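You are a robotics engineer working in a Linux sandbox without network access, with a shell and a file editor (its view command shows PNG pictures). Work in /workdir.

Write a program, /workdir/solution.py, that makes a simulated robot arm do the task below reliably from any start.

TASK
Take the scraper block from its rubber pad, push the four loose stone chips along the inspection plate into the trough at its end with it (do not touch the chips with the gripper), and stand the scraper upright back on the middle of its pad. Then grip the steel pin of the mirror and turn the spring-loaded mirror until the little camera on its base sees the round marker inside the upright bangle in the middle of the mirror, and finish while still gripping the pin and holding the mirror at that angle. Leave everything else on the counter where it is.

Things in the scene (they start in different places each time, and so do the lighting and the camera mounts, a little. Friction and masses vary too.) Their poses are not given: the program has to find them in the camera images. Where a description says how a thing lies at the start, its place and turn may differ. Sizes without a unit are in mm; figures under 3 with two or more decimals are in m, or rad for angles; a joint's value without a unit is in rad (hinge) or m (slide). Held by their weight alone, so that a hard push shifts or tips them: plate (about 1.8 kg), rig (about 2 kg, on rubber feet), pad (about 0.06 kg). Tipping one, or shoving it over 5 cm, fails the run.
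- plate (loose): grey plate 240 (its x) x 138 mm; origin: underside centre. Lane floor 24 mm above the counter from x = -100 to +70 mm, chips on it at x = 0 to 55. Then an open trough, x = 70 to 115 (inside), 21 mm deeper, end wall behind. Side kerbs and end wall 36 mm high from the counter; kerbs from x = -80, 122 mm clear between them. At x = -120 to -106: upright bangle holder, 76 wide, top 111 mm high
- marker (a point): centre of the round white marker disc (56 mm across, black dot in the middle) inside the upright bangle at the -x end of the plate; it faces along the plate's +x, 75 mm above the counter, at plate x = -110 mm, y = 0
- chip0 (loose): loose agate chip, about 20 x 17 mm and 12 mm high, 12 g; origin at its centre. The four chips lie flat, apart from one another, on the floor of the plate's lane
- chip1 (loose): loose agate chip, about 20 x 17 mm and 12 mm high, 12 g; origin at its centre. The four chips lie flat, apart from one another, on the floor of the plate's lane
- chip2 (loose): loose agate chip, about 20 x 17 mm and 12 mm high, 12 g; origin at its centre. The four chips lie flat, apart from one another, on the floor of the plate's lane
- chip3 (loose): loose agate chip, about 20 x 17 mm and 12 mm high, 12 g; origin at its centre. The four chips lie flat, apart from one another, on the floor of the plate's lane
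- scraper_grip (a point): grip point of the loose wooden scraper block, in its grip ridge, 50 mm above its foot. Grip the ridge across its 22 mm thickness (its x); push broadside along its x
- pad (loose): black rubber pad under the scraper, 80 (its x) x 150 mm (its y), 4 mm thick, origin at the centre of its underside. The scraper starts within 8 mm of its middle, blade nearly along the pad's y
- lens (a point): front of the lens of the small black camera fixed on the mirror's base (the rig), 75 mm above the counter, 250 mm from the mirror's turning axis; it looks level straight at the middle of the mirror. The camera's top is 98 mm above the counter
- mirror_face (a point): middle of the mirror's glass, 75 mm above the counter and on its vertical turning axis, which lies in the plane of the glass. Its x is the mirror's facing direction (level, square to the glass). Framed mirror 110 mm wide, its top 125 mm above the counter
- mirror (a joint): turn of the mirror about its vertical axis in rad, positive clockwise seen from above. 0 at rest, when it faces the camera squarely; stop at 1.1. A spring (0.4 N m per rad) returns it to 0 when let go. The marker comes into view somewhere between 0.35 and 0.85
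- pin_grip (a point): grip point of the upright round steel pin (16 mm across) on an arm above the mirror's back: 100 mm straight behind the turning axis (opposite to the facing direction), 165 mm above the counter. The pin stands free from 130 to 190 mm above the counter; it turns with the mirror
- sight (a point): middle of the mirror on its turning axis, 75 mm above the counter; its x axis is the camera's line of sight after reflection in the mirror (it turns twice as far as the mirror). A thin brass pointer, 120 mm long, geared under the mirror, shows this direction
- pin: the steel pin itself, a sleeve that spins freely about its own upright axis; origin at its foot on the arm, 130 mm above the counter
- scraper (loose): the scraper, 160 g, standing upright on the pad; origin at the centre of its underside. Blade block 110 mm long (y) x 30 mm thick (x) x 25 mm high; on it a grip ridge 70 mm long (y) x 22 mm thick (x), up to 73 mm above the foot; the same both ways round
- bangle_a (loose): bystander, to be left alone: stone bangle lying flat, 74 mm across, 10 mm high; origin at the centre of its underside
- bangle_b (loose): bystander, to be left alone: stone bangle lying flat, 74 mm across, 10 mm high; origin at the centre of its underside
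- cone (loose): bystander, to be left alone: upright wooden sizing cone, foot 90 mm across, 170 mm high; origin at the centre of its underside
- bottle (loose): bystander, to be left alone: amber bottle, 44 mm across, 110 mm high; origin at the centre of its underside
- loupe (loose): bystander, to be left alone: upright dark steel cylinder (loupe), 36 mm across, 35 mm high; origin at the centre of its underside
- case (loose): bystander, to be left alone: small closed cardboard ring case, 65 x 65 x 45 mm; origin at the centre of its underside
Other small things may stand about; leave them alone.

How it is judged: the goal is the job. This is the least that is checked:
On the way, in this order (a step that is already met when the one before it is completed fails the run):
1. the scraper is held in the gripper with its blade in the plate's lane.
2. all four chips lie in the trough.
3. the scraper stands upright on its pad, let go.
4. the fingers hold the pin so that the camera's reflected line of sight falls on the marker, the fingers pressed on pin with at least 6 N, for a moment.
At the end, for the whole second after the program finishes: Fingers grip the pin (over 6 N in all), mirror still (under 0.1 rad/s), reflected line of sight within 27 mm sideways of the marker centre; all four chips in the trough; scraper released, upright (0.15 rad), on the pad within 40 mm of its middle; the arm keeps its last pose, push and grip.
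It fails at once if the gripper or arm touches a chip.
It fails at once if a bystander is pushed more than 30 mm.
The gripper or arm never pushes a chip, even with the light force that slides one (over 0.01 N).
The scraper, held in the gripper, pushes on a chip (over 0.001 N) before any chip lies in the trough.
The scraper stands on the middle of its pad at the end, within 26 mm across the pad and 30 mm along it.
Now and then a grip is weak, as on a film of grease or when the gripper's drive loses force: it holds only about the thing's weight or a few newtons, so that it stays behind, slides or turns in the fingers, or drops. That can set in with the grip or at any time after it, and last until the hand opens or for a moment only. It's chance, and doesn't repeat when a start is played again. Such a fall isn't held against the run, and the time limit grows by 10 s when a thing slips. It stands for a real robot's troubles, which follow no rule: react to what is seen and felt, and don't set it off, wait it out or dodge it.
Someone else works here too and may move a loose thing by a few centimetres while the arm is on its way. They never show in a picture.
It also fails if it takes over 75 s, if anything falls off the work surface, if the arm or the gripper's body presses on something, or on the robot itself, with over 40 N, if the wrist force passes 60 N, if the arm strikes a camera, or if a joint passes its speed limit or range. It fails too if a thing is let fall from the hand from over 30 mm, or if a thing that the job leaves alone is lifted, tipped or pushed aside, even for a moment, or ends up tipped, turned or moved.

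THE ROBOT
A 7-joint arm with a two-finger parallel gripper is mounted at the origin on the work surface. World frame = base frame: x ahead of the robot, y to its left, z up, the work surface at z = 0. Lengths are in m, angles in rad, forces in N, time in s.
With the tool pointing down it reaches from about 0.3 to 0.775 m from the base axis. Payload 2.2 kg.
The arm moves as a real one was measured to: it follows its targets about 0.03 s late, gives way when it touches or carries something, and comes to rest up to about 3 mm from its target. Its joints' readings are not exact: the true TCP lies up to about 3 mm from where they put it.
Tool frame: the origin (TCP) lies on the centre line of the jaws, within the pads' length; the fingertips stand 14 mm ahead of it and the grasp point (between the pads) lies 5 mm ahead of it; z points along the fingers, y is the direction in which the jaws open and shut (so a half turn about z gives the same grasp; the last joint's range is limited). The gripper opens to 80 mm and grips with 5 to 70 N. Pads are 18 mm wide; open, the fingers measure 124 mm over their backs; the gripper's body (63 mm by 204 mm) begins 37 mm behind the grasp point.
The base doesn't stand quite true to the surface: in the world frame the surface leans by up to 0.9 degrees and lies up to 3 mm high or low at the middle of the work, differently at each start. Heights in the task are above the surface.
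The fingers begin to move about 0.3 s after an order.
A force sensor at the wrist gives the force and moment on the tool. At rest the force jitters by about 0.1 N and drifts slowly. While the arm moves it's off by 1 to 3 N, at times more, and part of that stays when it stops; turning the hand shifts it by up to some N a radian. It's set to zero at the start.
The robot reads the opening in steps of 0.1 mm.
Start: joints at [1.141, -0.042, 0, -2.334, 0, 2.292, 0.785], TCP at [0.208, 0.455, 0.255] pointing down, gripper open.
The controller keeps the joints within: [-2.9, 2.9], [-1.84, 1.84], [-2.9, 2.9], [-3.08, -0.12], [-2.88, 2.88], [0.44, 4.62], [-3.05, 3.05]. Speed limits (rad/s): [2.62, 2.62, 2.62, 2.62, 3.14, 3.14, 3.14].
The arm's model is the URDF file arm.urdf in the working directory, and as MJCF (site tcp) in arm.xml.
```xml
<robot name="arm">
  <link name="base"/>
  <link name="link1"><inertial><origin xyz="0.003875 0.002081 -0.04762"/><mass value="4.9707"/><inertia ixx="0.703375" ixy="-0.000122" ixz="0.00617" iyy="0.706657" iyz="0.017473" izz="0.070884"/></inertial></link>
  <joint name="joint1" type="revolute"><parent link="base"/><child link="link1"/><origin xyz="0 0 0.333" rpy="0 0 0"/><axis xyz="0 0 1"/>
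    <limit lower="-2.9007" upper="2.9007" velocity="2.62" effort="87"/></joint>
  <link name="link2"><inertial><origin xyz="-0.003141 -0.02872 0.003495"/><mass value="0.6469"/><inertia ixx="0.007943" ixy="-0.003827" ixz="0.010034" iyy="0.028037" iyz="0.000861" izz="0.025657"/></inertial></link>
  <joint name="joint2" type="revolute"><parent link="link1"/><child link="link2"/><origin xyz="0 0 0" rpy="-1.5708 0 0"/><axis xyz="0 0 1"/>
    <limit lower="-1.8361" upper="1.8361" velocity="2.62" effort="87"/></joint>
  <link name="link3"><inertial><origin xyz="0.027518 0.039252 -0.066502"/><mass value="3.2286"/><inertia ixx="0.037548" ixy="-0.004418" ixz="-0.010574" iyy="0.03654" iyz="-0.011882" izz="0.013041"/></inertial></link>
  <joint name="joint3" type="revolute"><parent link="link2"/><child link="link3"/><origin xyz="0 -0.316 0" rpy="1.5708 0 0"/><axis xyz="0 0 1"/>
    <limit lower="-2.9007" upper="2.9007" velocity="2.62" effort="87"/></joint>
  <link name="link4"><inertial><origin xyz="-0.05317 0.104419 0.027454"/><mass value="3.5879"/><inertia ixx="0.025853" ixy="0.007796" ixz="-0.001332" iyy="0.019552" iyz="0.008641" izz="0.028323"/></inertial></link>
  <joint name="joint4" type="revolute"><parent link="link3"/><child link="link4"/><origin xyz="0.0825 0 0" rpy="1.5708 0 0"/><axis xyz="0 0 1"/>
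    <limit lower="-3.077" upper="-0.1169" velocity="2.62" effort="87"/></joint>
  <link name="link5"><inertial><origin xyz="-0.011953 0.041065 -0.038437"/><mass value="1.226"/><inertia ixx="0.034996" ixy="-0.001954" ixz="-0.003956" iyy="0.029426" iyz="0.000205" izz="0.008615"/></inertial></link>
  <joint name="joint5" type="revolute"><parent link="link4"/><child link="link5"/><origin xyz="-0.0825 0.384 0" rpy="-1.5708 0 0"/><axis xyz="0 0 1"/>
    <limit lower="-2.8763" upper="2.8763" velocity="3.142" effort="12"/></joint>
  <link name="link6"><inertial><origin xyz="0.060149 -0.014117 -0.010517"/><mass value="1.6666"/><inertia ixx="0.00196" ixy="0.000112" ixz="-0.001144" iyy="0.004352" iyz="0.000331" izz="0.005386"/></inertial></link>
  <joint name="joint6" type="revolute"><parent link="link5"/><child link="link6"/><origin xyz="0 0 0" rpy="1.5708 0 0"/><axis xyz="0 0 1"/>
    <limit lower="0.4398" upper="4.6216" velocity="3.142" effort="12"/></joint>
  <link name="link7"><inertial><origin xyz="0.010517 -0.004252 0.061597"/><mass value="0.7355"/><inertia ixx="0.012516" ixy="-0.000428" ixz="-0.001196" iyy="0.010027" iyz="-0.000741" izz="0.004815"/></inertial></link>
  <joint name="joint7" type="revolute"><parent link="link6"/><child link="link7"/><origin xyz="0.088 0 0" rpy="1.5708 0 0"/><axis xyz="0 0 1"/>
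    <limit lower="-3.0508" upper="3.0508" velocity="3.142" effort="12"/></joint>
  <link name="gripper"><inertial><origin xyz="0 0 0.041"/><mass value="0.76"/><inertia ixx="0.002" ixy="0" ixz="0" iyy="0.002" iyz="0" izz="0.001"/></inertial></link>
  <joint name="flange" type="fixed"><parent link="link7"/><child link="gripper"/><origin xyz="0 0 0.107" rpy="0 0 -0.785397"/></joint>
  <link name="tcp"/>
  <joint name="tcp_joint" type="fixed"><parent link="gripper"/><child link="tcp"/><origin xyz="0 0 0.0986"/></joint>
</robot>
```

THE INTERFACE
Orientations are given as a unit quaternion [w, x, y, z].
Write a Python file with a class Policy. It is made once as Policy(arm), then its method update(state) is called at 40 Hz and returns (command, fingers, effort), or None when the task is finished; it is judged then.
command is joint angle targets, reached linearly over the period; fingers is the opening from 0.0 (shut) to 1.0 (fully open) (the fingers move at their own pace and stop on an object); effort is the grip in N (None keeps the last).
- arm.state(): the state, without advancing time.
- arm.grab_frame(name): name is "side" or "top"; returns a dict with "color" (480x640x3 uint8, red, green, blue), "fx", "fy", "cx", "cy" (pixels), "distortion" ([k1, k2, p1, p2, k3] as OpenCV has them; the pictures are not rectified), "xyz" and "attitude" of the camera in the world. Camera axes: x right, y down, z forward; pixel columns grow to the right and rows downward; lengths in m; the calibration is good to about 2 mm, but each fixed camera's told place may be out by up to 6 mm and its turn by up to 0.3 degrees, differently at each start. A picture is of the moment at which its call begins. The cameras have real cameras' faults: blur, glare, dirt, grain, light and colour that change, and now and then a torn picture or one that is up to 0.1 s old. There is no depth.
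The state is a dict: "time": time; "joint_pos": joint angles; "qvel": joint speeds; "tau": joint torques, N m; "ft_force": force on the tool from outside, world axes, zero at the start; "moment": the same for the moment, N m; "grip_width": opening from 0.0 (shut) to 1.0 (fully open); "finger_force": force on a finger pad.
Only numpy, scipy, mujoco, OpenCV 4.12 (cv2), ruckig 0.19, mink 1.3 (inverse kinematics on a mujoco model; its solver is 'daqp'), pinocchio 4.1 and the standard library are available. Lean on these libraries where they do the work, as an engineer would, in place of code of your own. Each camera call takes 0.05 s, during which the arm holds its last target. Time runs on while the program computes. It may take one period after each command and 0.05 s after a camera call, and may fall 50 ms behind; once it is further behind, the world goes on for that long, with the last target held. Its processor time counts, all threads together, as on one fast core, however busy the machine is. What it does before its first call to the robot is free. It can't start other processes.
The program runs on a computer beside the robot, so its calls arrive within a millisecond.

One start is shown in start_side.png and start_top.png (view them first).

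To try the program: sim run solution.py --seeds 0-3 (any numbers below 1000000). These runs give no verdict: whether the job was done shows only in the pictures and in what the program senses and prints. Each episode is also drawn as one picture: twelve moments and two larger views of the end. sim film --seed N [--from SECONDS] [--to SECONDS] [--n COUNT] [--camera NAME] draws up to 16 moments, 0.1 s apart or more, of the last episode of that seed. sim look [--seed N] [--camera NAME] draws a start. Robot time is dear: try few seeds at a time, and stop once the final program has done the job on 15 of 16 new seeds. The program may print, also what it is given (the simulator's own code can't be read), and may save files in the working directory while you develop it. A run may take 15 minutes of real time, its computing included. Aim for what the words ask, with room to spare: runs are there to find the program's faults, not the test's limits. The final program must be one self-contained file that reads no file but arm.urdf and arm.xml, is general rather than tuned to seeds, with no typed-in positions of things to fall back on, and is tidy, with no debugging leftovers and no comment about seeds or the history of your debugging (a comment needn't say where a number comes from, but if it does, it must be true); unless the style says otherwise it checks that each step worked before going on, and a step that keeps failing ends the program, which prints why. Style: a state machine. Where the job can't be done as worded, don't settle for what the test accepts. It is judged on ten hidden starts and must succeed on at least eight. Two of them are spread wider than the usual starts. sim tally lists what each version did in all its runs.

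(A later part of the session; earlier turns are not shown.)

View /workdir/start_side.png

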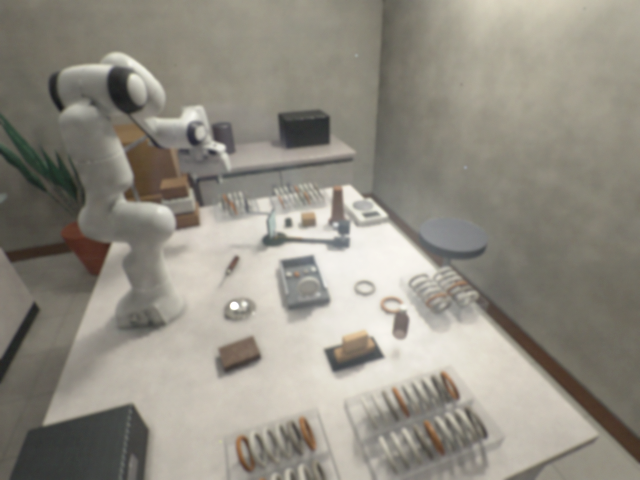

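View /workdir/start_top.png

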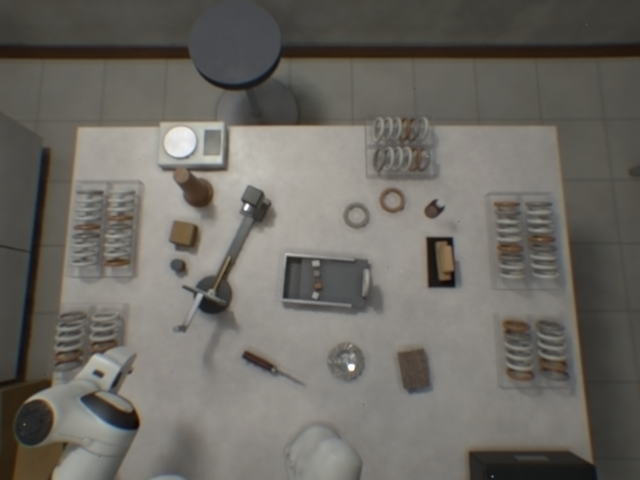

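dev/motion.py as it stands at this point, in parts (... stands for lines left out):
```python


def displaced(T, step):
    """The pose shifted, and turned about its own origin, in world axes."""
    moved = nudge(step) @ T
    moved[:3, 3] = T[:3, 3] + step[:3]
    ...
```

```bash
cd /workdir; cat > solution.py <<'E'
"""Scrape the chips into the trough, put the scraper back, and aim the mirror at the marker.

Scene   fits box-and-cylinder models to the edges in both cameras' pictures. One Kalman filter
        holds the things' poses, the counter's lean and the errors of the cameras' told poses.
Robot   moves the hand along straight lines, watching the wrist force.
Policy  is the state machine. Each state checks its own result and names the next state.
"""
import enum
from collections import Counter, namedtuple

import cv2
import mink
import mujoco
import numpy as np
import ruckig
from numpy.linalg import inv, norm
from scipy import ndimage
from scipy.spatial.transform import Rotation

cv2.setNumThreads(1)

MM = 1e-3
PERIOD = 1 / 40


# ---------------------------------------------------------------------------------------------
# Poses (4 x 4 matrices)

def pose(x=0.0, y=0.0, z=0.0, yaw=0.0, pitch=0.0, roll=0.0):
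    T = np.eye(4)
    T[:3, :3] = Rotation.from_euler("ZYX", [yaw, pitch, roll]).as_matrix()
    T[:3, 3] = x, y, z
    return T


def from_step(step):
    """The pose made of a shift (step[:3]) and a rotation vector (step[3:])."""
    T = np.eye(4)
    T[:3, :3] = Rotation.from_rotvec(step[3:]).as_matrix()
    T[:3, 3] = step[:3]
    return T


def difference(goal, start):
    """The shift and rotation vector, in world axes, that lead from one pose to another."""
    turn = Rotation.from_matrix(goal[:3, :3] @ start[:3, :3].T)
    return np.r_[goal[:3, 3] - start[:3, 3], turn.as_rotvec()]


def displaced(T, step):
    """The pose shifted, and turned about its own origin, in world axes."""
    moved = from_step(step) @ T
    moved[:3, 3] = T[:3, 3] + step[:3]
    return moved


def at_height(T, z):
    return pose(z=z - T[2, 3]) @ T


def apply(T, points):
    return np.asarray(points) @ T[:3, :3].T + T[:3, 3]


def yaw_of(T):
    return np.arctan2(T[1, 0], T[0, 0])


def bearing_of(T):
    return np.arctan2(T[1, 3], T[0, 3])


def lean_of(T):
    return np.arccos(np.clip(T[2, 2], -1, 1))


def wrap(angle, period=2 * np.pi):
    return (angle + period / 2) % period - period / 2


# ---------------------------------------------------------------------------------------------
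# Models of the things. Sizes that the task does not give were measured in the cameras' pictures.

# Rough colours, as a share of the counter's. UNKNOWN solids only hide what lies behind them.
WHITE = (1.0, 1.0, 1.0)
BLACK = (0.2, 0.2, 0.2)
GREY = (0.5, 0.5, 0.5)
STEEL = (0.95, 0.95, 0.95)
WOOD = (0.85, 0.62, 0.42)
BRASS = (0.85, 0.68, 0.35)
UNKNOWN = (np.nan,) * 3

Solid = namedtuple("Solid", "centre half colour is_round")


def box(x, y, z, colour):
    """A box from its x, y and z ranges in mm."""
    ranges = np.array([x, y, z]) * MM
    return Solid(ranges.mean(1), np.ptp(ranges, axis=1) / 2, colour, False)


def post(x, radius, z, colour):
    """An upright cylinder on the x axis, in mm."""
    return box((x - radius, x + radius), (-radius, radius), z, colour)._replace(is_round=True)


SHAPES = {
    "plate": [box((-120, 70), (-69, 69), (0, 24), GREY),
              box((70, 120), (-69, 69), (0, 3), GREY),
              box((70, 120), (61, 69), (3, 24), GREY),
              box((70, 120), (-69, -61), (3, 24), GREY),
              box((115, 120), (-61, 61), (3, 35), GREY),
              box((115, 120), (-61, 61), (35, 36), STEEL),
              box((-80, 120), (61, 69), (24, 36), STEEL),
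              box((-80, 120), (-69, -61), (24, 36), STEEL),
              box((-120, -106), (-38, 38), (24, 111), UNKNOWN)],
    "rig": [post(0, 55, (2, 8), BLACK),
            box((0, 249), (-15, 15), (2, 8), BLACK),
            box((249, 312), (-35, 35), (2, 8), BLACK),
            box((271, 316), (-23, 23), (52, 98), BLACK),
            box((250, 271), (-15, 15), (60, 90), UNKNOWN),
            box((296, 320), (-42, 42), (0, 6), UNKNOWN),
            post(285, 10, (8, 52), UNKNOWN),
            post(0, 15, (8, 28), UNKNOWN)],
    "mirror": [box((-8, 1), (-55, 55), (25, 125), UNKNOWN),
               box((-108, 0), (-9, 9), (122, 130), UNKNOWN),
               post(-100, 8, (130, 190), UNKNOWN)],
    "pointer": [box((15, 120), (-3.5, 3.5), (17, 19), BRASS)],
    "pad": [box((-40, 40), (-75, 75), (0, 4), BLACK)],
    "scraper": [box((-15, 15), (-55, 55), (0, 25), WOOD),
                box((-11, 11), (-35, 35), (25, 73), WOOD)],
    "hand": [box((-104, 104), (-24, 24), (35, 70), UNKNOWN),
             box((-104, 104), (-33, 33), (70, 105), UNKNOWN),
             box((-62, 62), (-12, 12), (-9, 35), UNKNOWN)],
    "cap": [post(0, 32, (-1, 0), BLACK)],
}

# The dark cap on top of the wrist, in link 6's frame: it ties the top camera to the arm.
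CAP = pose(x=88 * MM, roll=-np.pi / 2) @ pose(x=2 * MM, z=70 * MM, pitch=0.2)

# Capsules around the arm's links: link, radius, the two ends.
ARM_HULL = (("link2", 0.09, (0, 0, 0, 0, -0.316, 0)),
            ("link4", 0.09, (0, 0, -0.04, 0, 0, 0.04)),
            ("link5", 0.065, (0, 0, -0.38, 0, 0, -0.2)),
            ("link5", 0.06, (0, 0.03, -0.2, 0, 0.075, 0)),
            ("link6", 0.058, (-0.005, 0, 0, 0.04, 0, 0)),
            ("link7", 0.052, (0, 0, 0, 0, 0, 0.08)))


def edge_samples(solids, spacing=5 * MM):
    """Points along the edges of the solids, and the edges' directions there."""
    points, tangents = [], []
    for solid in solids:
        if solid.is_round:
            angle = np.arange(0, 2 * np.pi, spacing / solid.half[0])
            cos, sin, one = np.cos(angle), np.sin(angle), np.ones_like(angle)
            for end in (-1, 1):
                points.append(solid.centre + solid.half * np.c_[cos, sin, end * one])
                tangents.append(np.c_[-sin, cos, 0 * one])
            continue
        for axis in range(3):
            along = np.linspace(-1, 1, int(2 * solid.half[axis] / spacing) + 1)[1:-1]
            one = np.ones_like(along)
            for a, b in ((-1, -1), (-1, 1), (1, -1), (1, 1)):
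                edge = np.roll(np.c_[along, a * one, b * one], axis, axis=1)
                points.append(solid.centre + solid.half * edge)
                tangents.append(np.outer(one, np.eye(3)[axis]))
    return np.vstack(points), np.vstack(tangents)


def coloured(name):
    return [solid for solid in SHAPES[name] if solid.colour is not UNKNOWN]


EDGES = {name: edge_samples(coloured(name)) for name in SHAPES if coloured(name)}


# ---------------------------------------------------------------------------------------------
# Seeing

# Per edge sample: world point, pixel, normal in the picture, the mix of red, green and blue that
# should rise by 1 along the normal, and the pixel's motion per metre of world x, y and z.
Outline = namedtuple("Outline", "points pixels normals mix flow")

CLEAR_EDGE = 0.1  # rise per pixel from which an edge counts in full


def square_grid(reach, step):
    n = round(reach / step)
    return np.mgrid[-n:n + 1, -n:n + 1].reshape(2, -1).T * step


class View:
    """One camera's picture: the median of three frames, scaled so that the counter is white."""

    def __init__(self, name, frames):
        told = frames[0]
        self.name = name
        self.matrix = np.array([[told["fx"], 0, told["cx"]], [0, told["fy"], told["cy"]], [0, 0, 1]])
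        self.distortion = np.asarray(told["distortion"], float)
        self.told_pose = pose(*told["xyz"])
        self.told_pose[:3, :3] = Rotation.from_quat(np.roll(told["attitude"], -1)).as_matrix()
        a, b, c = (frame["color"] for frame in frames)
        self.image = np.clip(c, np.minimum(a, b), np.maximum(a, b)).astype(np.float32)
        within_reach = np.mgrid[0.3:0.78:0.02, -0.45:0.45:0.02, 0:1].reshape(3, -1).T
        colours = self.sample(self.project(self.told_pose, within_reach[None]))[0]
        self.image /= np.percentile(colours, 60, axis=0).clip(1).astype(np.float32)
        smooth = cv2.GaussianBlur(self.image, (0, 0), 0.8)
        self.gradient = cv2.merge([cv2.Sobel(smooth, -1, 1, 0, scale=1 / 8),
                                   cv2.Sobel(smooth, -1, 0, 1, scale=1 / 8)])

    def project(self, camera, points):
        local, zero = apply(inv(camera), points), np.zeros(3)
        pixels, _ = cv2.projectPoints(local.reshape(-1, 3), zero, zero, self.matrix, self.distortion)
        return pixels.reshape(local.shape[:-1] + (2,))

    def rays(self, camera, pixels):
        flat = cv2.undistortPoints(pixels.reshape(-1, 1, 2), self.matrix, self.distortion)[:, 0]
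        rays = np.c_[flat, np.ones(len(flat))] @ camera[:3, :3].T
        return rays / norm(rays, axis=1, keepdims=True)

    def sample(self, pixels):
        return cv2.remap(self.image, pixels.astype(np.float32), None, cv2.INTER_CUBIC,
                         borderMode=cv2.BORDER_REPLICATE)

    def evidence(self, line, shifts):
        """Per sample and pixel shift, from -1 to 1: is the expected edge there?"""
        height, width = self.image.shape[:2]
        pixels = np.rint(line.pixels[:, None] + shifts).astype(int)
        index = pixels[..., 1].clip(0, height - 1) * width + pixels[..., 0].clip(0, width - 1)
        weights = (line.normals[:, :, None] * line.mix[:, None]).reshape(-1, 6, 1)
        rise = self.gradient.reshape(-1, 6).take(index, axis=0) @ weights.astype(np.float32)
        return np.tanh(rise[..., 0] / CLEAR_EDGE)

    def find_edges(self, line, reach):
        """Per sample: how many pixels along its normal the edge lies, and the edge's strength."""
        step = 0.25
        across = np.arange(-4.5, 4.6, step)
        strip = line.pixels[:, None] + across[:, None] * line.normals[:, None]
        sideways = line.normals[:, None, ::-1] * (1, -1)
        colours = np.mean([self.sample(strip + k * sideways) for k in (-1, 0, 1)], axis=0)
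        # The power undoes the way blur eats into dark things in a gamma-coded picture.
        profile = np.einsum("nkc,nc->nk", colours.clip(0) ** 1.5, line.mix)
        rise = ndimage.gaussian_filter1d(profile, 0.6 / step, order=1, mode="nearest") / step
        left, middle, right, across = rise[:, :-2], rise[:, 1:-1], rise[:, 2:], across[1:-1]
        peaks = np.where((middle > left) & (middle >= right), middle, 0).clip(0)
        best = np.arange(len(peaks)), (peaks * np.exp(-0.5 * (across / reach) ** 2)).argmax(1)
        fraction = 0.5 * (right - left)[best] / (2 * middle - left - right)[best].clip(1e-9)
        return across[best[1]] + step * fraction.clip(-1, 1), peaks[best]


class Scene:
    """A tree of frames, with the joint covariance of their errors (shift and turn, own axes)."""

    ON_LEVEL = np.array([20 * MM, 20 * MM, 0, 0, 0, 0.2])
    IN_JAWS = np.array([0, 10 * MM, 10 * MM, 0.2, 0, 0])
    ANYHOW = np.array([10 * MM] * 3 + [0.2] * 3)
    SEEN = 0.4  # least match at which a thing counts as seen

    def __init__(self):
        self.parent = dict(top=None, side=None, counter=None, hand=None, cap=None, plate="counter",
                           rig="counter", pad="counter", scraper="counter", mirror="rig", pointer="rig")
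        self.slot = {name: slice(6 * i, 6 * i + 6) for i, name in enumerate(self.parent)}
        self.cov = np.zeros((6 * len(self.parent),) * 2)
        out_of_sight = pose(z=-5.0)
        self.local = {name: out_of_sight if parent == "counter" else pose()
                      for name, parent in self.parent.items()}
        self.local["counter"] = pose(x=0.5)
        self.loosen("counter", [0, 0, 2.5 * MM, 0.008, 0.008, 0])
        for camera in ("top", "side"):
            self.loosen(camera, [3.5 * MM] * 3 + [0.003] * 3)
        self.build_model()

    def build_model(self):
        """A MuJoCo model of the arm and the things, for casting the cameras' rays."""
        spec, kinds, colours = mujoco.MjSpec.from_file("arm.xml"), mujoco.mjtGeom, []

        def add(body, colour, **shape):
            body.add_geom(name=str(len(colours)), **shape)
            colours.append(colour)

        for link, radius, ends in ARM_HULL:
            add(spec.body(link), UNKNOWN, type=kinds.mjGEOM_CAPSULE, size=[radius, 0, 0], fromto=ends)
        for name, solids in SHAPES.items():
            body = spec.worldbody.add_body(name=name, mocap=True)
            for s in solids:
                if s.is_round:
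                    add(body, s.colour, type=kinds.mjGEOM_CYLINDER, pos=s.centre, size=s.half[[0, 2, 1]])
                else:
                    add(body, s.colour, type=kinds.mjGEOM_BOX, pos=s.centre, size=s.half)
        self.model = spec.compile()
        self.data = mujoco.MjData(self.model)
        order = [int(self.model.geom(i).name) for i in range(self.model.ngeom)]
        self.colours = np.vstack([np.array(colours)[order], WHITE])

    # The frames

    def world(self, name):
        return self.world(self.parent[name]) @ self.local[name] if name else np.eye(4)

    def relative(self, name, to):
        return inv(self.world(to)) @ self.world(name)

    def put(self, name, T):
        self.local[name] = inv(self.world(self.parent[name])) @ T

    def loosen(self, name, sigma):
        self.cov[self.slot[name], self.slot[name]] += np.diag(np.square(sigma))

    def forget(self, name, sigma):
        self.cov[self.slot[name]] = self.cov[:, self.slot[name]] = 0
        self.loosen(name, sigma)

    def set_arm(self, joints, hand):
        self.data.qpos[:] = joints
        mujoco.mj_kinematics(self.model, self.data)
        link = self.data.body("link6")
        wrist = pose(*link.xpos)
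        wrist[:3, :3] = link.xmat.reshape(3, 3)
        self.local["hand"], self.local["cap"] = hand, wrist @ CAP
        self.forget("cap", [1.2 * MM] * 3 + [0] * 3)

    def set_mirror(self, angle):
        self.local["mirror"], self.local["pointer"] = pose(yaw=-angle), pose(yaw=-2 * angle)
        self.forget("pointer", [0, 0, 0, 0, 0, 0.08])

    def take_scraper(self, hand):
        """The jaws have shut on the ridge: they centre it and square it up."""
        self.local["hand"] = hand
        T = self.relative("scraper", "hand")
        self.parent["scraper"] = "hand"
        self.local["scraper"] = (pose(0, T[1, 3], T[2, 3], roll=np.arctan2(-T[1, 2], T[2, 2]))
                                 @ pose(yaw=0 if T[0, 0] > 0 else np.pi))

    def leave_scraper(self, hand):
        self.local["hand"] = hand
        self.local["scraper"], self.parent["scraper"] = self.relative("scraper", "counter"), "counter"
        self.forget("scraper", self.ON_LEVEL + 0.1 * self.ANYHOW)

    # What the cameras should see

    def colours_at(self, view, pixels):
        for name in SHAPES:
            T, i = self.world(name), self.model.body(name).mocapid[0]
            self.data.mocap_pos[i] = T[:3, 3]
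            mujoco.mju_mat2Quat(self.data.mocap_quat[i], T[:3, :3].flatten())
        mujoco.mj_kinematics(self.model, self.data)
        camera = self.world(view.name)
        rays = view.rays(camera, pixels)
        hit, distance = np.zeros(len(rays), np.int32), np.zeros(len(rays))
        mujoco.mj_multiRay(self.model, self.data, camera[:3, 3].copy(), rays.ravel(), None, True, -1,
                           hit, distance, None, len(rays), 3.0)
        return self.colours[hit].reshape(pixels.shape[:-1] + (3,))

    def outline(self, name, view):
        """The samples of a thing's edges at which the camera should see two colours meet."""
        T = self.world(name)
        points, tangents = apply(T, EDGES[name][0]), EDGES[name][1] @ T[:3, :3].T
        probes = view.project(self.world(view.name), points[:, None] + MM * np.eye(4, 3, -1))
        pixels, flow = probes[:, 0], (probes[:, 1:] - probes[:, :1]) / MM
        along = np.einsum("ni,nij->nj", tangents, flow)
        length = norm(along, axis=1)
        normals = along[:, ::-1] * (1, -1) / length[:, None]
        across = np.array([[-1.5], [-0.15], [0.15], [1.5]])
        seen = self.colours_at(view, pixels[:, None] + across * normals[:, None])
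        contrast = seen[:, 2] - seen[:, 1]
        keep = ((seen[:, 0] == seen[:, 1]).all(1) & (seen[:, 2] == seen[:, 3]).all(1)
                & (norm(contrast, axis=1) > 0.2) & (length > 0.4 * length.max()))
        contrast = contrast[keep]
        # Shadows and glare change brightness more than hue, so hue counts for more.
        mix = contrast - 0.85 * contrast.mean(1, keepdims=True)
        mix /= (mix * contrast).sum(1, keepdims=True)
        return Outline(points[keep], pixels[keep], normals[keep], mix, flow[keep])

    def plan_pixels(self, view, frame, xs, ys, z):
        """The pixels of a level grid in a frame: rows along its x, columns along its y."""
        grid = np.stack(np.meshgrid(xs, ys, [z], indexing="ij"), -1)[:, :, 0]
        return view.project(self.world(view.name), apply(self.world(frame), grid))

    # Searching

    def match(self, name, views, shifts=np.zeros((1, 3))):
        """How well the pictures show the thing's outline (up to 1) for each world shift."""
        total, count = np.zeros(len(shifts)), 0
        for view in views:
            line = self.outline(name, view)
            stride = 1 + len(line.points) // 70
            line = Outline(*(field[::stride] for field in line))
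            total += stride * view.evidence(line, shifts @ line.flow).sum(0)
            count += stride * len(line.points)
        return total / max(count, 15)

    def search(self, name, views, start, reach, turns=(0,), axis=2):
        """The best match and pose near `start`: turned about an own axis and shifted across it."""
        believed, found = self.local[name], []
        shifts = square_grid(reach, 3 * MM) @ np.delete(start[:3, :3], axis, axis=1).T
        for turn in np.radians(turns):
            T = start @ from_step(turn * np.eye(6)[3 + axis])
            self.put(name, T)
            scores = self.match(name, views, shifts)
            found.append((scores.max(), pose(*shifts[scores.argmax()]) @ T))
        self.local[name] = believed
        return max(found, key=lambda result: result[0])

    def candidates(self, name, view, height, count=5):
        """Likely poses anywhere in front of the arm, by matching the thing's dark plan to edges."""
        cell, solids = 5 * MM, coloured(name)
        xs, ys = np.arange(0.1, 0.95, cell), np.arange(-0.7, 0.7, cell)
        photo = view.sample(self.plan_pixels(view, None, xs, ys, height)).mean(2).clip(0, 1)
        slope = np.array(np.gradient(photo))
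        slope /= np.hypot(norm(slope, axis=0), 0.1 * (1 - solids[0].colour[0]))
        # Summed over a region, the divergence gives the edge strength around its outline.
        divergence = np.gradient(slope[0], axis=0) + np.gradient(slope[1], axis=1)
        low, high = EDGES[name][0][:, :2].min(0), EDGES[name][0][:, :2].max(0)
        middle, n = (low + high) / 2, int(norm(high - low) / 2 / cell) + 2
        grid = np.mgrid[-n:n + 1, -n:n + 1].transpose(1, 2, 0) * cell + middle
        dark = np.zeros(grid.shape[:2], np.float32)
        for s in solids:
            inside = norm((grid - s.centre[:2]) / s.half[:2], 2 if s.is_round else np.inf, axis=2) < 1
            dark[inside] = s.colour is not STEEL
        turns, scores = np.arange(0.0, 360 if name == "rig" else 180, 4), []
        for turn in turns:
            kernel = cv2.warpAffine(dark, cv2.getRotationMatrix2D((n, n), turn, 1), dark.shape)
            scores.append(cv2.filter2D(divergence, -1, kernel, borderType=cv2.BORDER_CONSTANT))
        best, yaw = np.max(scores, 0), np.radians(turns)[np.argmax(scores, 0)]
        for _ in range(count):
            i, j = np.unravel_index(best.argmax(), best.shape)
            for flip in (0, np.pi) if name == "plate" else (0,):
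                yield pose(xs[i], ys[j], yaw=yaw[i, j] + flip) @ pose(*-middle)
            cv2.circle(best, (int(j), int(i)), 5, 0.0, -1)

    def survey(self, views):
        """Find all things without knowing where they are; returns the names of those not found."""
        top, scores = views[:1], {}
        for name, height in (("rig", 8 * MM), ("plate", 30 * MM), ("pad", 4 * MM)):
            found = [self.search(name, top, T, 15 * MM, (-4, -2, 0, 2, 4))
                     for T in self.candidates(name, top[0], height)]
            scores[name], T = max(found, key=lambda result: result[0])
            self.put(name, T)
        on_pad = self.world("pad") @ pose(z=4 * MM)
        scores["scraper"], T = self.search("scraper", top, on_pad, 30 * MM, range(-16, 17, 4))
        self.put("scraper", T)
        for name in scores:
            self.forget(name, self.ON_LEVEL)
        self.fit(list(scores), views)
        return [name for name, score in scores.items() if score < self.SEEN]

    def track(self, name, views):
        """Is the thing clearly somewhere else than believed? If so, believe that."""
        believed = self.world(name)
        if self.parent[name] == "hand":
            wide, freedom = dict(reach=24 * MM, turns=range(-30, 31, 5), axis=0), self.IN_JAWS
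        else:
            wide, freedom = dict(reach=51 * MM, turns=np.arange(-15, 16, 2.5)), self.ON_LEVEL
        here, _ = self.search(name, views, believed, 3 * MM, axis=wide.get("axis", 2))
        there, T = self.search(name, views, believed, **wide)
        moved = there > max(here + 0.08, self.SEEN)
        if moved:
            self.put(name, T)
        self.loosen(name, freedom if moved else 0.04 * freedom)
        return moved

    def find_fallen_scraper(self, views):
        """Look for the scraper, upright or not, near where it was last known; True if found."""
        cell, (x, y) = 3 * MM, self.world("scraper")[:2, 3]
        span = np.arange(-0.2, 0.2, cell)
        photo = views[0].sample(self.plan_pixels(views[0], None, x + span, y + span, 35 * MM))
        wooden = photo[..., 0] > 1.3 * photo[..., 2]
        blobs, count = ndimage.label(ndimage.binary_opening(wooden, np.ones((6, 6))))
        places = [span[0] + cell * np.argwhere(blobs == i).mean(0) for i in range(1, count + 1)
                  if (blobs == i).sum() * cell ** 2 > 1000 * MM ** 2]
        upright, lying = pose(z=-30 * MM), pose(pitch=1.65) @ pose(z=-30 * MM)
        ways = [(upright, 32, 180), (upright, 54, 180), (pose(roll=0.3) @ upright, 50, 360),
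                (lying, 16, 360), (lying, 40, 360)]
        guesses = []
        for place in sorted(places, key=norm)[:2]:
            for way, height, full_turn in ways:
                starts = [pose(*place + (x, y), height * MM, yaw) @ way
                          for yaw in np.radians(range(0, full_turn, 12))]
                guesses.append(max((self.search_level("scraper", views, T) for T in starts),
                                   key=lambda result: result[0]))
        before, fits = (dict(self.local), self.cov.copy()), []
        for _, T in sorted(guesses, key=lambda result: -result[0])[:4]:
            self.put("scraper", T)
            for _ in range(2):
                self.cov = np.zeros_like(self.cov)
                self.loosen("scraper", self.ANYHOW)
                self.fit(["scraper"], views)
            fits.append((self.match("scraper", views)[0], self.local["scraper"]))
        self.local, self.cov = before
        score, T = max(fits, key=lambda result: result[0], default=(0, None))
        if score > self.SEEN:
            self.local["scraper"] = T
            self.forget("scraper", 0.2 * self.ANYHOW)
        return score > self.SEEN

    def search_level(self, name, views, start):
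        shifts = square_grid(18 * MM, 3 * MM) @ np.eye(2, 3)
        self.put(name, start)
        scores = self.match(name, views, shifts)
        return scores.max(), pose(*shifts[scores.argmax()]) @ start

    def chips_on_lane(self, view):
        """Does the top view show a chip-sized bright spot on the part of the lane to be swept?"""
        xs, ys = np.arange(-30, 71, 2) * MM, np.arange(-56, 57, 2) * MM
        pixels = self.plan_pixels(view, "plate", xs, ys, 34 * MM)
        hidden = ndimage.maximum_filter(np.isnan(self.colours_at(view, pixels)[..., 0]), 9)
        red = ndimage.gaussian_filter(np.log(view.sample(pixels)[..., 0].clip(0.02)), 1.2)
        red = ndimage.grey_opening(red, size=5)
        spots = np.minimum(ndimage.white_tophat(red, size=(1, 15)), ndimage.white_tophat(red, size=(15, 1)))
        return spots[~hidden].max(initial=0) > 0.11

    # The Kalman filter

    def rows(self, name, points, directions):
        """How the frames' errors move world points of a frame along the given directions."""
        J = np.zeros((len(points), len(self.cov)))
        while name:
            T = self.world(name)
            own = directions @ T[:3, :3]
            J[:, self.slot[name]] = np.c_[own, np.cross(apply(inv(T), points), own)]
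            name = self.parent[name]
        return J

    def correct(self, prior, step):
        self.local = {name: T @ from_step(step[self.slot[name]]) for name, T in prior.items()}

    def touched(self, name, point, higher):
        """Update from a touch: this world point of the thing lies `higher` than believed."""
        row = self.rows(name, point[None], np.eye(3)[2:])[0]
        gain = self.cov @ row / (row @ self.cov @ row + (0.7 * MM) ** 2)
        self.correct(self.local, gain * higher)
        self.cov -= np.outer(gain, row @ self.cov)

    def fit(self, names, views):
        """Iterated, outlier-proof update from the outlines of the named things."""
        prior, step = dict(self.local), np.zeros(len(self.cov))
        pairs = [(name, view) for name in names for view in views
                 if view.name == "top" or name not in ("cap", "pointer")]
        for slack, reach, tolerance in ((4, 2, 1.5), (0, 2, 1.2), (0, 2, 0.8), (0, 1.5, 0.6), (0, 1.5, 0.6)):
            normal = np.zeros((len(step) + 1,) * 2)
            for name, view in pairs:
                line = self.outline(name, view)
                if len(line.points) < 10:
                    continue
                shifts = square_grid(slack, 1)
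                shift = shifts[(view.evidence(line, shifts).mean(0) - 0.03 * norm(shifts, axis=1)).argmax()]
                miss, strength = view.find_edges(line._replace(pixels=line.pixels + shift), reach)
                weight = (np.minimum(strength / CLEAR_EDGE, 1) / (1 + (miss / tolerance) ** 2) / 0.6) ** 2
                directions = np.einsum("nij,nj->ni", line.flow, line.normals)
                J = self.rows(name, line.points, directions) - self.rows(view.name, line.points, directions)
                # One outline's samples share an unknown shift of about 0.25 px, eliminated here.
                A = np.c_[J, miss + line.normals @ shift + J @ step, line.normals]
                H = A.T @ (A * weight[:, None])
                normal += H[:-2, :-2] - H[:-2, -2:] @ inv(H[-2:, -2:] + np.eye(2) / 0.25 ** 2) @ H[-2:, :-2]
            cov = np.linalg.solve(np.eye(len(step)) + self.cov @ normal[:-1, :-1], self.cov)
            step = cov @ normal[:-1, -1]
            self.correct(prior, step)
        self.cov = (cov + cov.T) / 2


# ---------------------------------------------------------------------------------------------
# Moving

FULL_OPENING = 80 * MM
FINGERTIP = 9 * MM  # ahead of the grasp point
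FAST, CARRY, CAREFUL, TOUCH = 0.5, 0.25, 0.05, 0.02  # m/s

# The hand frame: origin at the grasp point, x along the jaws' travel, z towards the wrist.
TCP_TO_HAND = np.array([[0, 1, 0, 0], [1, 0, 0, 0], [0, 0, -1, 5 * MM], [0, 0, 0, 1]])


class StepFailed(Exception):
    """A step did not have its effect; the message says why."""


def easy_yaw(T):
    """The yaw of a hand at T for which the last joint is in the middle of its range."""
    return bearing_of(T) - np.pi / 4


def easy_way_round(T):
    """T, or T turned half round, whichever is easier on the last joint."""
    return T if abs(wrap(yaw_of(T) - easy_yaw(T))) < np.pi / 2 else T @ pose(yaw=np.pi)


class Robot:
    """The arm and the gripper. Its motions are generators that yield once per control period."""

    JOINT_SPEED = 2.0
    BUMP = 14.0  # N

    def __init__(self):
        model = mujoco.MjModel.from_xml_path("arm.xml")
        self.planned, self.measured = mink.Configuration(model), mink.Configuration(model)
        self.reach = mink.FrameTask("tcp", "site", position_cost=1.0, orientation_cost=0.5)
        self.elbow_up = mink.PostureTask(model, cost=[0, 0, 0.01, 0, 0, 0, 0])
        self.elbow_up.set_target(np.zeros(7))
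        self.limits = [mink.ConfigurationLimit(model, min_distance_from_limits=0.06)]
        self.opening, self.effort = FULL_OPENING, 20.0
        self.trim = np.zeros(7)
        self.target = None

    def sense(self, state):
        self.measured.update(np.asarray(state["joint_pos"]))
        self.hand = self.measured.get_transform_frame_to_world("tcp", "site").as_matrix() @ TCP_TO_HAND
        self.force = np.array(state["ft_force"])
        self.width = state["grip_width"] * FULL_OPENING
        self.squeeze = state["finger_force"]
        if self.target is None:
            self.planned.update(self.measured.q)
            self.target = self.hand

    def command(self):
        return self.planned.q + self.trim, self.opening / FULL_OPENING, self.effort

    def aim(self, target):
        self.target, before = target, self.planned.q
        self.reach.set_target(mink.SE3.from_matrix(target @ inv(TCP_TO_HAND)))
        for _ in range(2):
            speed = mink.solve_ik(self.planned, [self.reach, self.elbow_up], PERIOD, "daqp", 1e-6,
                                  limits=self.limits)
            self.planned.integrate_inplace(speed, PERIOD)
        change = self.planned.q - before
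        self.planned.update(before + change / max(1, np.abs(change).max() / (self.JOINT_SPEED * PERIOD)))

    def retrim(self, gain):
        """Integral action against the joints' friction and sag."""
        self.trim = np.clip(self.trim + gain * (self.planned.q - self.measured.q), -0.015, 0.015)

    def move(self, goal, speed=FAST, stop_force=None):
        """Move in a straight line. Returns True if the wrist force changed by `stop_force` first."""
        start, step = self.target, difference(goal, self.target)
        if abs(step[5]) > 1 and abs(self.planned.q[6] + bearing_of(goal) - bearing_of(start) - step[5]) > np.pi:
            step[3:] *= 1 - 2 * np.pi / norm(step[3:])  # the short way round would pass the last joint's stop
        length = max(norm(step[:3]), 0.3 * norm(step[3:]), 1e-6)
        order, path = ruckig.InputParameter(1), ruckig.Trajectory(1)
        order.current_position, order.target_position = [0.0], [length]
        order.max_velocity = [speed]
        order.max_acceleration, order.max_jerk = [min(1.2, 5 * speed)], [8.0]
        ruckig.Ruckig(1).calculate(order, path)
        unloaded = self.force
        for time in np.arange(PERIOD, path.duration + PERIOD, PERIOD):
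            if speed <= CAREFUL:
                self.retrim(0.05)
            self.aim(displaced(start, step * path.at_time(time)[0][0] / length))
            yield
            against = (unloaded - self.force) @ step[:3] / max(norm(step[:3]), 1e-6)
            if stop_force and against > stop_force:
                return True
            if norm(self.force) > max(self.BUMP, norm(unloaded) + 5):
                self.aim(self.hand)
                raise StepFailed("the hand bumped into something")
        return False

    def rise(self, height, speed=CARRY):
        if self.target[2, 3] < height:
            yield from self.move(at_height(self.target, height), speed)

    def wait(self, seconds):
        for _ in range(round(seconds / PERIOD)):
            yield

    def settle(self):
        yield from self.wait(0.15)
        for _ in self.wait(0.2):
            self.retrim(0.15)
            yield

    def fingers(self, opening, effort=20.0):
        """Order the fingers, and wait until they are there or have stopped on something."""
        self.opening, self.effort = opening, effort
        widths = []
        for _ in self.wait(2.0):
            widths.append(self.width)
            stopped = len(widths) > 20 and np.ptp(widths[-5:]) < 0.4 * MM
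            if stopped or abs(self.width - opening) < 1.5 * MM:
                return
            yield


# ---------------------------------------------------------------------------------------------
# The job

RIDGE_TOP, RIDGE_THICKNESS = 73 * MM, 22 * MM
GRIP_HEIGHT = 58 * MM  # above the scraper's foot: in the lane the gripper's body then clears the holder
SCRAPER_GRIP = 50.0  # N
PAD_TOP, LANE_FLOOR = 4 * MM, 24 * MM
SWEEP_START, SWEEP_END = -42 * MM, 62 * MM  # the blade's middle, along the plate
SWEEP_GAP = 3 * MM  # between the blade and the floor
MARKER = (-110 * MM, 0, 75 * MM)
PIN_ARM, PIN_HEIGHT, PIN_TOP, PIN_THICKNESS = 100 * MM, 165 * MM, 190 * MM, 16 * MM
PIN_GRIP = 25.0  # N
PIN_LEAD = 0.04  # the pin is gripped this many rad off its stop, so that the jaws never press on that
CARRY_HEIGHT = 0.2  # of the hand, with the blade over the bangle holder
TRAVEL_HEIGHT = 0.24  # of the hand, with the fingers over the pin
ATTEMPTS = 4


class State(enum.Enum):
    SURVEY = enum.auto()
    REACH_SCRAPER = enum.auto()
    GAUGE_HEIGHT = enum.auto()
    GRIP_SCRAPER = enum.auto()
    CARRY_TO_LANE = enum.auto()
    ENTER_LANE = enum.auto()
    SWEEP = enum.auto()
    CARRY_TO_PAD = enum.auto()
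    STAND_ON_PAD = enum.auto()
    LET_GO = enum.auto()
    FIND_SCRAPER = enum.auto()
    INSPECT = enum.auto()
    GRIP_PIN = enum.auto()
    AIM_MIRROR = enum.auto()
    RELEASE_PIN = enum.auto()
    DONE = enum.auto()
    FAILED = enum.auto()


# Where to go on when a state fails; the others are simply tried again.
FALLBACK = {
    State.GAUGE_HEIGHT: State.FIND_SCRAPER,
    State.GRIP_SCRAPER: State.REACH_SCRAPER,
    State.ENTER_LANE: State.CARRY_TO_LANE,
    State.SWEEP: State.CARRY_TO_LANE,
    State.STAND_ON_PAD: State.CARRY_TO_PAD,
    State.INSPECT: State.FIND_SCRAPER,
    State.GRIP_PIN: State.RELEASE_PIN,
    State.AIM_MIRROR: State.RELEASE_PIN,
}


class Policy:
    def __init__(self, arm):
        self.arm, self.robot, self.scene = arm, Robot(), Scene()
        self.failures = Counter()
        self.gauged = self.swept = False
        self.views = []
        self.pivot, self.jaws = None, None  # the mirror's axis and the hand's pose about it
        self.angle = 0.0
        self.enter(State.SURVEY)

    def update(self, state):
        self.robot.sense(state)
        try:
            if self.scene.parent["scraper"] == "hand" and self.robot.width < 0.7 * RIDGE_THICKNESS:
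                self.scene.leave_scraper(self.robot.hand)
                self.retry("the scraper slipped out of the fingers", State.FIND_SCRAPER)
            next(self.action)
        except StopIteration as finished:
            self.enter(finished.value or self.state)
        except StepFailed as failure:
            self.retry(failure, FALLBACK.get(self.state, self.state))
        return None if self.state in (State.DONE, State.FAILED) else self.robot.command()

    def enter(self, state):
        self.state = state
        final = state in (State.DONE, State.FAILED)
        self.action = iter(()) if final else getattr(self, state.name.lower())()

    def retry(self, reason, fallback):
        self.failures[self.state] += 1
        given_up = self.failures[self.state] >= ATTEMPTS
        print(f"{self.state.name}: {reason}; {'giving up' if given_up else 'trying again'}")
        self.enter(State.FAILED if given_up else fallback)

    # Shared steps

    def photograph(self):
        cameras = ("top", "side")
        frames = [[self.arm.grab_frame(name) for name in cameras] for _ in range(3)]
        self.views = [View(name, own) for name, own in zip(cameras, zip(*frames))]
        self.scene.set_arm(self.robot.measured.q, self.robot.hand)

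    def look(self, *names):
        """Update the named things from new pictures, once they are still; True if one had moved."""
        yield from self.robot.settle()
        for count in range(3):
            self.photograph()
            moved = [name for name in names if self.scene.track(name, self.views)]
            self.scene.fit(["cap", *names], self.views)
            yield
            if not moved:
                break
        return count > 0

    def hover(self, where, *names, speed=FAST):
        """Go to the pose that `where` gives, and follow the named things if they have moved."""
        for _ in range(ATTEMPTS):
            yield from self.robot.move(where(), speed)
            yield from self.look(*names)
            if norm(difference(where(), self.robot.target)[:3]) < 10 * MM:
                yield from self.robot.move(where(), CARRY)
                return
        raise StepFailed(f"the {' or '.join(names)} keeps moving")

    def cross(self, goal, height, speed):
        """Unless the hand is about there already, rise to the height and travel to over the goal."""
        if norm(difference(goal, self.robot.target)[:2]) < 45 * MM:
            yield from self.robot.rise(goal[2, 3], speed)
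        else:
            yield from self.robot.rise(height, speed)
            yield from self.robot.move(at_height(goal, height), speed)

    def touch_down(self, goal, above, below):
        """Lower the hand until it presses on something; returns how far above the goal that was."""
        robot = self.robot
        if not (yield from robot.move(pose(z=above) @ goal, CAREFUL, stop_force=4)):
            if not (yield from robot.move(pose(z=-below) @ goal, TOUCH, stop_force=4)):
                raise StepFailed("nothing was felt where the surface should be")
        return robot.hand[2, 3] - goal[2, 3]

    def check_grip(self, name, thickness):
        if abs(self.robot.width - thickness) > 3 * MM:
            raise StepFailed(f"the fingers are {self.robot.width / MM:.0f} mm apart, not on the {name}")
        if self.robot.squeeze < 0.5 * self.robot.effort:
            raise StepFailed(f"the grip on the {name} is weak")

    def over_scraper(self, height):
        return easy_way_round(self.scene.world("scraper") @ pose(z=height))

    def holding_scraper_at(self, name, x, z):
        """The hand pose that holds the scraper upright, with its foot at this point of a thing."""
        in_hand = self.scene.local["scraper"]
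        if in_hand[0, 0] < 0:
            in_hand = in_hand @ pose(yaw=np.pi)
        return easy_way_round(self.scene.world(name) @ pose(x=x, z=z)) @ inv(in_hand)

    def scraper_has_slipped(self):
        in_hand = self.scene.local["scraper"]
        return (abs(inv(in_hand)[2, 3] - GRIP_HEIGHT) > 6 * MM or lean_of(in_hand) > 0.1
                or self.robot.squeeze < 0.5 * SCRAPER_GRIP)

    def over_pin(self, height):
        """The hand pose with the jaws' travel along the pin's path, so that the spring pushes on a pad."""
        pin = pose(yaw=-PIN_LEAD) @ pose(x=-PIN_ARM, z=height, yaw=np.pi / 2)
        return easy_way_round(self.scene.world("rig") @ pin)

    def turn_mirror(self, angle):
        """Lead the pin along its circle, giving way to any force along the mirror's arm."""
        robot, start = self.robot, self.angle
        for share in np.linspace(0, 1, 12 + round(abs(angle - start) / 0.45 / PERIOD)):
            self.angle = start + (angle - start) * (1 - np.cos(np.pi * share)) / 2
            mirror = self.pivot @ pose(yaw=-self.angle)
            pull = (robot.force - self.unloaded) @ mirror[:3, 0]
            self.jaws = pose(x=0.03 * MM * np.clip(pull - np.clip(pull, -2, 2), -4, 4)) @ self.jaws
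            robot.aim(mirror @ self.jaws)
            yield
            if angle > start and norm(robot.force - self.unloaded) > robot.BUMP:
                raise StepFailed("the mirror does not turn freely")

    # The states

    def survey(self):
        self.scene = Scene()
        self.photograph()
        missing = self.scene.survey(self.views)
        yield
        if missing:
            raise StepFailed(f"cannot find the {', '.join(missing)}")
        return State.REACH_SCRAPER

    def reach_scraper(self):
        clear = RIDGE_TOP + FINGERTIP + 20 * MM
        if self.gauged:
            yield from self.robot.fingers(FULL_OPENING)
        else:
            self.robot.opening = 0.0
        yield from self.cross(self.over_scraper(clear), TRAVEL_HEIGHT, FAST)
        yield from self.hover(lambda: self.over_scraper(clear), "pad", "scraper")
        return State.GRIP_SCRAPER if self.gauged else State.GAUGE_HEIGHT

    def gauge_height(self):
        """The cameras tell heights poorly, so feel for the top of the ridge with shut fingers."""
        goal = self.over_scraper(RIDGE_TOP + FINGERTIP)
        higher = yield from self.touch_down(goal, 10 * MM, 12 * MM)
        self.scene.touched("scraper", goal[:3, 3], higher)
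        self.gauged, self.robot.opening = True, FULL_OPENING
        yield from self.robot.move(pose(z=8 * MM) @ self.robot.target, CARRY)
        return State.GRIP_SCRAPER

    def grip_scraper(self):
        robot = self.robot
        yield from robot.fingers(FULL_OPENING)
        if (yield from robot.move(self.over_scraper(GRIP_HEIGHT), CAREFUL, stop_force=5)):
            raise StepFailed("a finger landed on something")
        if (yield from self.look("pad", "scraper")):
            raise StepFailed("the scraper has been moved")
        yield from robot.fingers(0.0, SCRAPER_GRIP)
        self.check_grip("scraper", RIDGE_THICKNESS)
        self.scene.take_scraper(robot.hand)
        return State.CARRY_TO_PAD if self.swept else State.CARRY_TO_LANE

    def carry_to_lane(self):
        def over_lane():
            return self.holding_scraper_at("plate", SWEEP_START, LANE_FLOOR + 40 * MM)

        yield from self.cross(over_lane(), CARRY_HEIGHT, CARRY)
        yield from self.hover(over_lane, "plate", "scraper", speed=CARRY)
        return State.ENTER_LANE

    def enter_lane(self):
        goal = self.holding_scraper_at("plate", SWEEP_START, LANE_FLOOR)
        higher = yield from self.touch_down(goal, 6 * MM, 10 * MM)
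        yield from self.robot.move(pose(z=higher + SWEEP_GAP) @ goal, CAREFUL)
        yield from self.look("plate", "scraper")
        blade = self.scene.relative("scraper", "plate")
        if norm(blade[:2, 3] - (SWEEP_START, 0)) > 8 * MM or blade[2, 3] > LANE_FLOOR + SWEEP_GAP + 7 * MM:
            raise StepFailed("the blade did not come down on the lane's floor")
        return State.LET_GO if self.scraper_has_slipped() else State.SWEEP

    def sweep(self):
        way = self.scene.world("plate")[:3, 0] * (SWEEP_END - self.scene.relative("scraper", "plate")[0, 3])
        if (yield from self.robot.move(pose(*way) @ self.robot.target, CAREFUL, stop_force=6)):
            yield from self.robot.move(pose(*-0.04 * way) @ self.robot.target, CAREFUL)
            raise StepFailed("the blade caught on something")
        self.swept = True
        return State.CARRY_TO_PAD

    def carry_to_pad(self):
        def over_pad():
            return self.holding_scraper_at("pad", 0, PAD_TOP + 28 * MM)

        yield from self.cross(over_pad(), CARRY_HEIGHT, CARRY)
        yield from self.hover(over_pad, "plate", "pad", "scraper", speed=CARRY)
        if self.scene.chips_on_lane(self.views[0]):
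            self.swept = False
            self.retry("a chip is left on the lane", State.CARRY_TO_LANE)
            yield
        return State.STAND_ON_PAD

    def stand_on_pad(self):
        yield from self.touch_down(self.holding_scraper_at("pad", 0, PAD_TOP), 5 * MM, 10 * MM)
        return State.LET_GO

    def let_go(self):
        """Release the scraper: on its pad when the chips are swept, or else in the lane to grip it anew."""
        robot = self.robot
        if not self.swept:
            yield from robot.move(pose(z=-3 * SWEEP_GAP) @ robot.target, TOUCH, stop_force=4)
        self.scene.leave_scraper(robot.hand)
        yield from robot.fingers(FULL_OPENING)
        if robot.width < 2 * RIDGE_THICKNESS:
            raise StepFailed("the fingers do not open")
        return State.INSPECT if self.swept else State.REACH_SCRAPER

    def find_scraper(self):
        """Take the arm out of the cameras' way and search for the scraper."""
        robot, aside = self.robot, self.over_pin(TRAVEL_HEIGHT)
        yield from robot.rise(TRAVEL_HEIGHT, FAST)
        robot.opening = FULL_OPENING
        yield from robot.move(pose(*aside[:3, 3], yaw=easy_yaw(aside)))
        yield from self.look("plate", "pad")
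        if not self.scene.find_fallen_scraper(self.views):
            raise StepFailed("cannot find the scraper")
        if lean_of(self.scene.world("scraper")) > 0.7:
            raise StepFailed("the scraper lies on its side")
        return State.REACH_SCRAPER

    def inspect(self):
        """From over the pin both cameras see everything: check the work done so far."""
        scene = self.scene
        yield from self.robot.rise(TRAVEL_HEIGHT, FAST)
        yield from self.hover(lambda: self.over_pin(PIN_TOP + 30 * MM), "rig", "plate", "pad", "scraper")
        if scene.chips_on_lane(self.views[0]):
            self.swept = False
            raise StepFailed("a chip is left on the lane")
        on_pad = scene.relative("scraper", "pad")
        if scene.match("scraper", self.views)[0] < scene.SEEN or lean_of(on_pad) > 0.1:
            raise StepFailed("the scraper does not stand where it was put")
        if norm(on_pad[:2, 3]) > 15 * MM:
            raise StepFailed("the scraper is off the middle of its pad")
        return State.GRIP_PIN

    def grip_pin(self):
        robot = self.robot
        if (yield from robot.move(self.over_pin(PIN_HEIGHT), CAREFUL, stop_force=5)):
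            raise StepFailed("a finger landed on something")
        if (yield from self.look("rig")):
            raise StepFailed("the mirror has been moved")
        self.unloaded = robot.force
        yield from robot.fingers(0.0, PIN_GRIP)
        self.check_grip("pin", PIN_THICKNESS)
        self.pivot, self.angle = self.scene.world("rig"), PIN_LEAD
        self.jaws = inv(self.pivot @ pose(yaw=-PIN_LEAD)) @ robot.target
        return State.AIM_MIRROR

    def aim_mirror(self):
        """Turn by half the marker's bearing, then correct by what the brass pointer shows."""
        scene = self.scene
        turn = -bearing_of(scene.relative("plate", "rig") @ pose(*MARKER)) / 2 - self.angle
        shown = self.angle
        for tolerance in np.array([4, 5, 6, 8, 10]) * MM:
            yield from self.turn_mirror(np.clip(self.angle + turn, 0, 1))
            scene.set_mirror(shown + turn)
            yield from self.look("rig", "plate")
            scene.fit(["pointer"], self.views)
            self.check_grip("pin", PIN_THICKNESS)
            if scene.match("pointer", self.views[:1])[0] < 0.2:
                raise StepFailed("the pointer has not followed the hand")
            marker = scene.relative("plate", "pointer") @ pose(*MARKER)
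            if abs(marker[1, 3]) < tolerance:
                print(f"Done: the line of sight passes {abs(marker[1, 3]) / MM:.0f} mm from the marker's centre.")
                return State.DONE
            shown, turn = -yaw_of(scene.local["pointer"]) / 2, -bearing_of(marker) / 2
        raise StepFailed("the line of sight does not settle on the marker")

    def release_pin(self):
        """Let the spring down gently, open, and line up over the pin again."""
        if self.angle > PIN_LEAD and self.robot.width > PIN_THICKNESS / 2:
            yield from self.turn_mirror(PIN_LEAD)
        self.angle = 0.0
        self.scene.set_mirror(0.0)
        yield from self.robot.fingers(FULL_OPENING)
        yield from self.robot.rise(self.over_pin(PIN_TOP + 22 * MM)[2, 3])
        yield from self.hover(lambda: self.over_pin(PIN_TOP + 22 * MM), "rig")
        return State.GRIP_PIN
E
cat > dev/tail.py <<'E'


# ---- development logging wrapper
import pickle
np.set_printoptions(precision=1,suppress=True,linewidth=200)
_P=Policy
def _f(T): return '[%.1f %.1f %.1f y%.3f l%.3f]'%(*T[:3,3]*1e3,yaw_of(T),lean_of(T))
class _Arm:
    def __init__(s,a): s.a=a; s.fr=[]
    def grab_frame(s,n): f=s.a.grab_frame(n); s.fr.append(f); return f
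class Policy(_P):
    def __init__(s,arm):
        s.t=0;s.log=[];s.looks=[];s.txt=[];super().__init__(_Arm(arm))
    def say(s,*a): s.txt.append('%.1f '%s.t+' '.join(map(str,a)))
    def enter(s,st): s.say(st.name); super().enter(st)
    def retry(s,r,*a): s.say('FAIL',r); print('%.1f'%s.t,end=' '); super().retry(r,*a)
    def photograph(s):
        super().photograph(); sc=s.scene
        s.looks.append(dict(t=s.t,state=s.state.name,fr=s.arm.fr[-6:],q=s.robot.measured.q,local=dict(sc.local),parent=dict(sc.parent),cov=sc.cov.copy()))
    def look(s,*n,**k):
        b={x:s.scene.local[x] for x in n}
        m=yield from super().look(*n,**k); sc=s.scene
        s.say('  look',m,*['%s %s d%s m%.2f'%(x,_f(sc.local[x]),(sc.local[x]-b[x])[:3,3]*1e3,sc.match(x,s.views)[0]) for x in n],'cap',(sc.local['cap']-s.looks[-1]['local']['cap'])[:3,3]*1e3)
        return m
    def touch_down(s,*a,**k):
        h=yield from super().touch_down(*a,**k); s.say('  touch %.1f'%(h*1e3)); return h
    def check_grip(s,n,t):
        r=s.robot; s.say('  grip w%.1f f%.1f'%(r.width*1e3,r.squeeze),'F(hand)',r.force@r.hand[:3,:3])
        if s.state.name=='AIM_MIRROR': s.say('  angle %.3f shown %.3f miss %.1f m%.2f'%(s.angle,-yaw_of(s.scene.local['pointer'])/2,1e3*(s.scene.relative("plate","pointer")@pose(*MARKER))[1,3],s.scene.match('pointer',s.views[:1])[0]),_f(s.jaws))
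        super().check_grip(n,t)
    def hook(s,c): return c
    def update(s,st):
        s.t=st['time']
        try: c=super().update(st)
        except Exception:
            import traceback; print(traceback.format_exc()); c=None
        s.log.append((s.state.name,st,s.robot.hand,s.robot.target))
        if c is None or s.t>(74 if not any('slipped' in x for x in s.txt) else 73):
            if not hasattr(s,'dumped') or c is None:
                k=int(abs(s.arm.fr[0]['xyz'][0])*1e7)%1000000; s.dumped=1
                pickle.dump((s.log,s.looks),open(f'data/run_{k}.pkl','wb')); open(f'data/run_{k}.txt','w').write('\n'.join(s.txt)+'\n'); print('KEY',k)
        return c and s.hook(c)
E
cat > dev/run.sh <<'E'
cd /workdir; cat solution.py dev/tail.py $2 > dev/logged.py
sim run dev/logged.py --seeds $1 > dev/out.txt; awk '/^seed/{s=$2; sub(":","",s)} /KEY/{system("for e in pkl txt; do mv data/run_"$2".$e data/r"s".$e 2>/dev/null; done")}' dev/out.txt; grep -v -e KEY -e printed: dev/out.txt | sed 's/peaks (.*limit)://'
E
bash dev/run.sh 0-2; cat data/r[012].txt
```

```text
seed 0: ran (5.32 s, 2.64 s of it while the program computed)
   {'wrist_N': 0.13, 'joint_speed': 0.0}
    1.0 SURVEY: cannot find the rig, plate, pad, scraper; trying again
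    2.0 SURVEY: cannot find the rig, plate, pad, scraper; trying again
    3.0 SURVEY: cannot find the rig, plate, pad, scraper; trying again
    4.0 SURVEY: cannot find the rig, plate, pad, scraper; giving up
seed 1: ran (5.41 s, 2.73 s of it while the program computed)
   {'wrist_N': 0.14, 'joint_speed': 0.0}
    1.0 SURVEY: cannot find the rig, plate, pad, scraper; trying again
    2.0 SURVEY: cannot find the rig, plate, pad, scraper; trying again
    3.1 SURVEY: cannot find the rig, plate, pad, scraper; trying again
    4.1 SURVEY: cannot find the rig, plate, pad, scraper; giving up
seed 2: ran (5.42 s, 2.74 s of it while the program computed)
   {'wrist_N': 0.14, 'joint_speed': 0.0}
    1.0 SURVEY: cannot find the rig, plate, pad, scraper; trying again
    2.0 SURVEY: cannot find the rig, plate, pad, scraper; trying again
    3.1 SURVEY: cannot find the rig, plate, pad, scraper; trying again
    4.1 SURVEY: cannot find the rig, plate, pad, scraper; giving up
seed 0 drawn, picture: /workdir/pics/film_20_0.png
seed 1 drawn, picture: /workdir/pics/film_20_1.png
seed 2 drawn, picture: /workdir/pics/film_20_2.png
3 run
0.0 SURVEY
1.0 FAIL cannot find the rig, plate, pad, scraper
1.0 SURVEY
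2.0 FAIL cannot find the rig, plate, pad, scraper
2.0 SURVEY
3.0 FAIL cannot find the rig, plate, pad, scraper
3.0 SURVEY
4.0 FAIL cannot find the rig, plate, pad, scraper
4.0 FAILED
0.0 SURVEY
1.0 FAIL cannot find the rig, plate, pad, scraper
1.0 SURVEY
2.0 FAIL cannot find the rig, plate, pad, scraper
2.0 SURVEY
3.1 FAIL cannot find the rig, plate, pad, scraper
3.1 SURVEY
4.1 FAIL cannot find the rig, plate, pad, scraper
4.1 FAILED
0.0 SURVEY
1.0 FAIL cannot find the rig, plate, pad, scraper
1.0 SURVEY
2.0 FAIL cannot find the rig, plate, pad, scraper
2.0 SURVEY
3.1 FAIL cannot find the rig, plate, pad, scraper
3.1 SURVEY
4.1 FAIL cannot find the rig, plate, pad, scraper
4.1 FAILED
```

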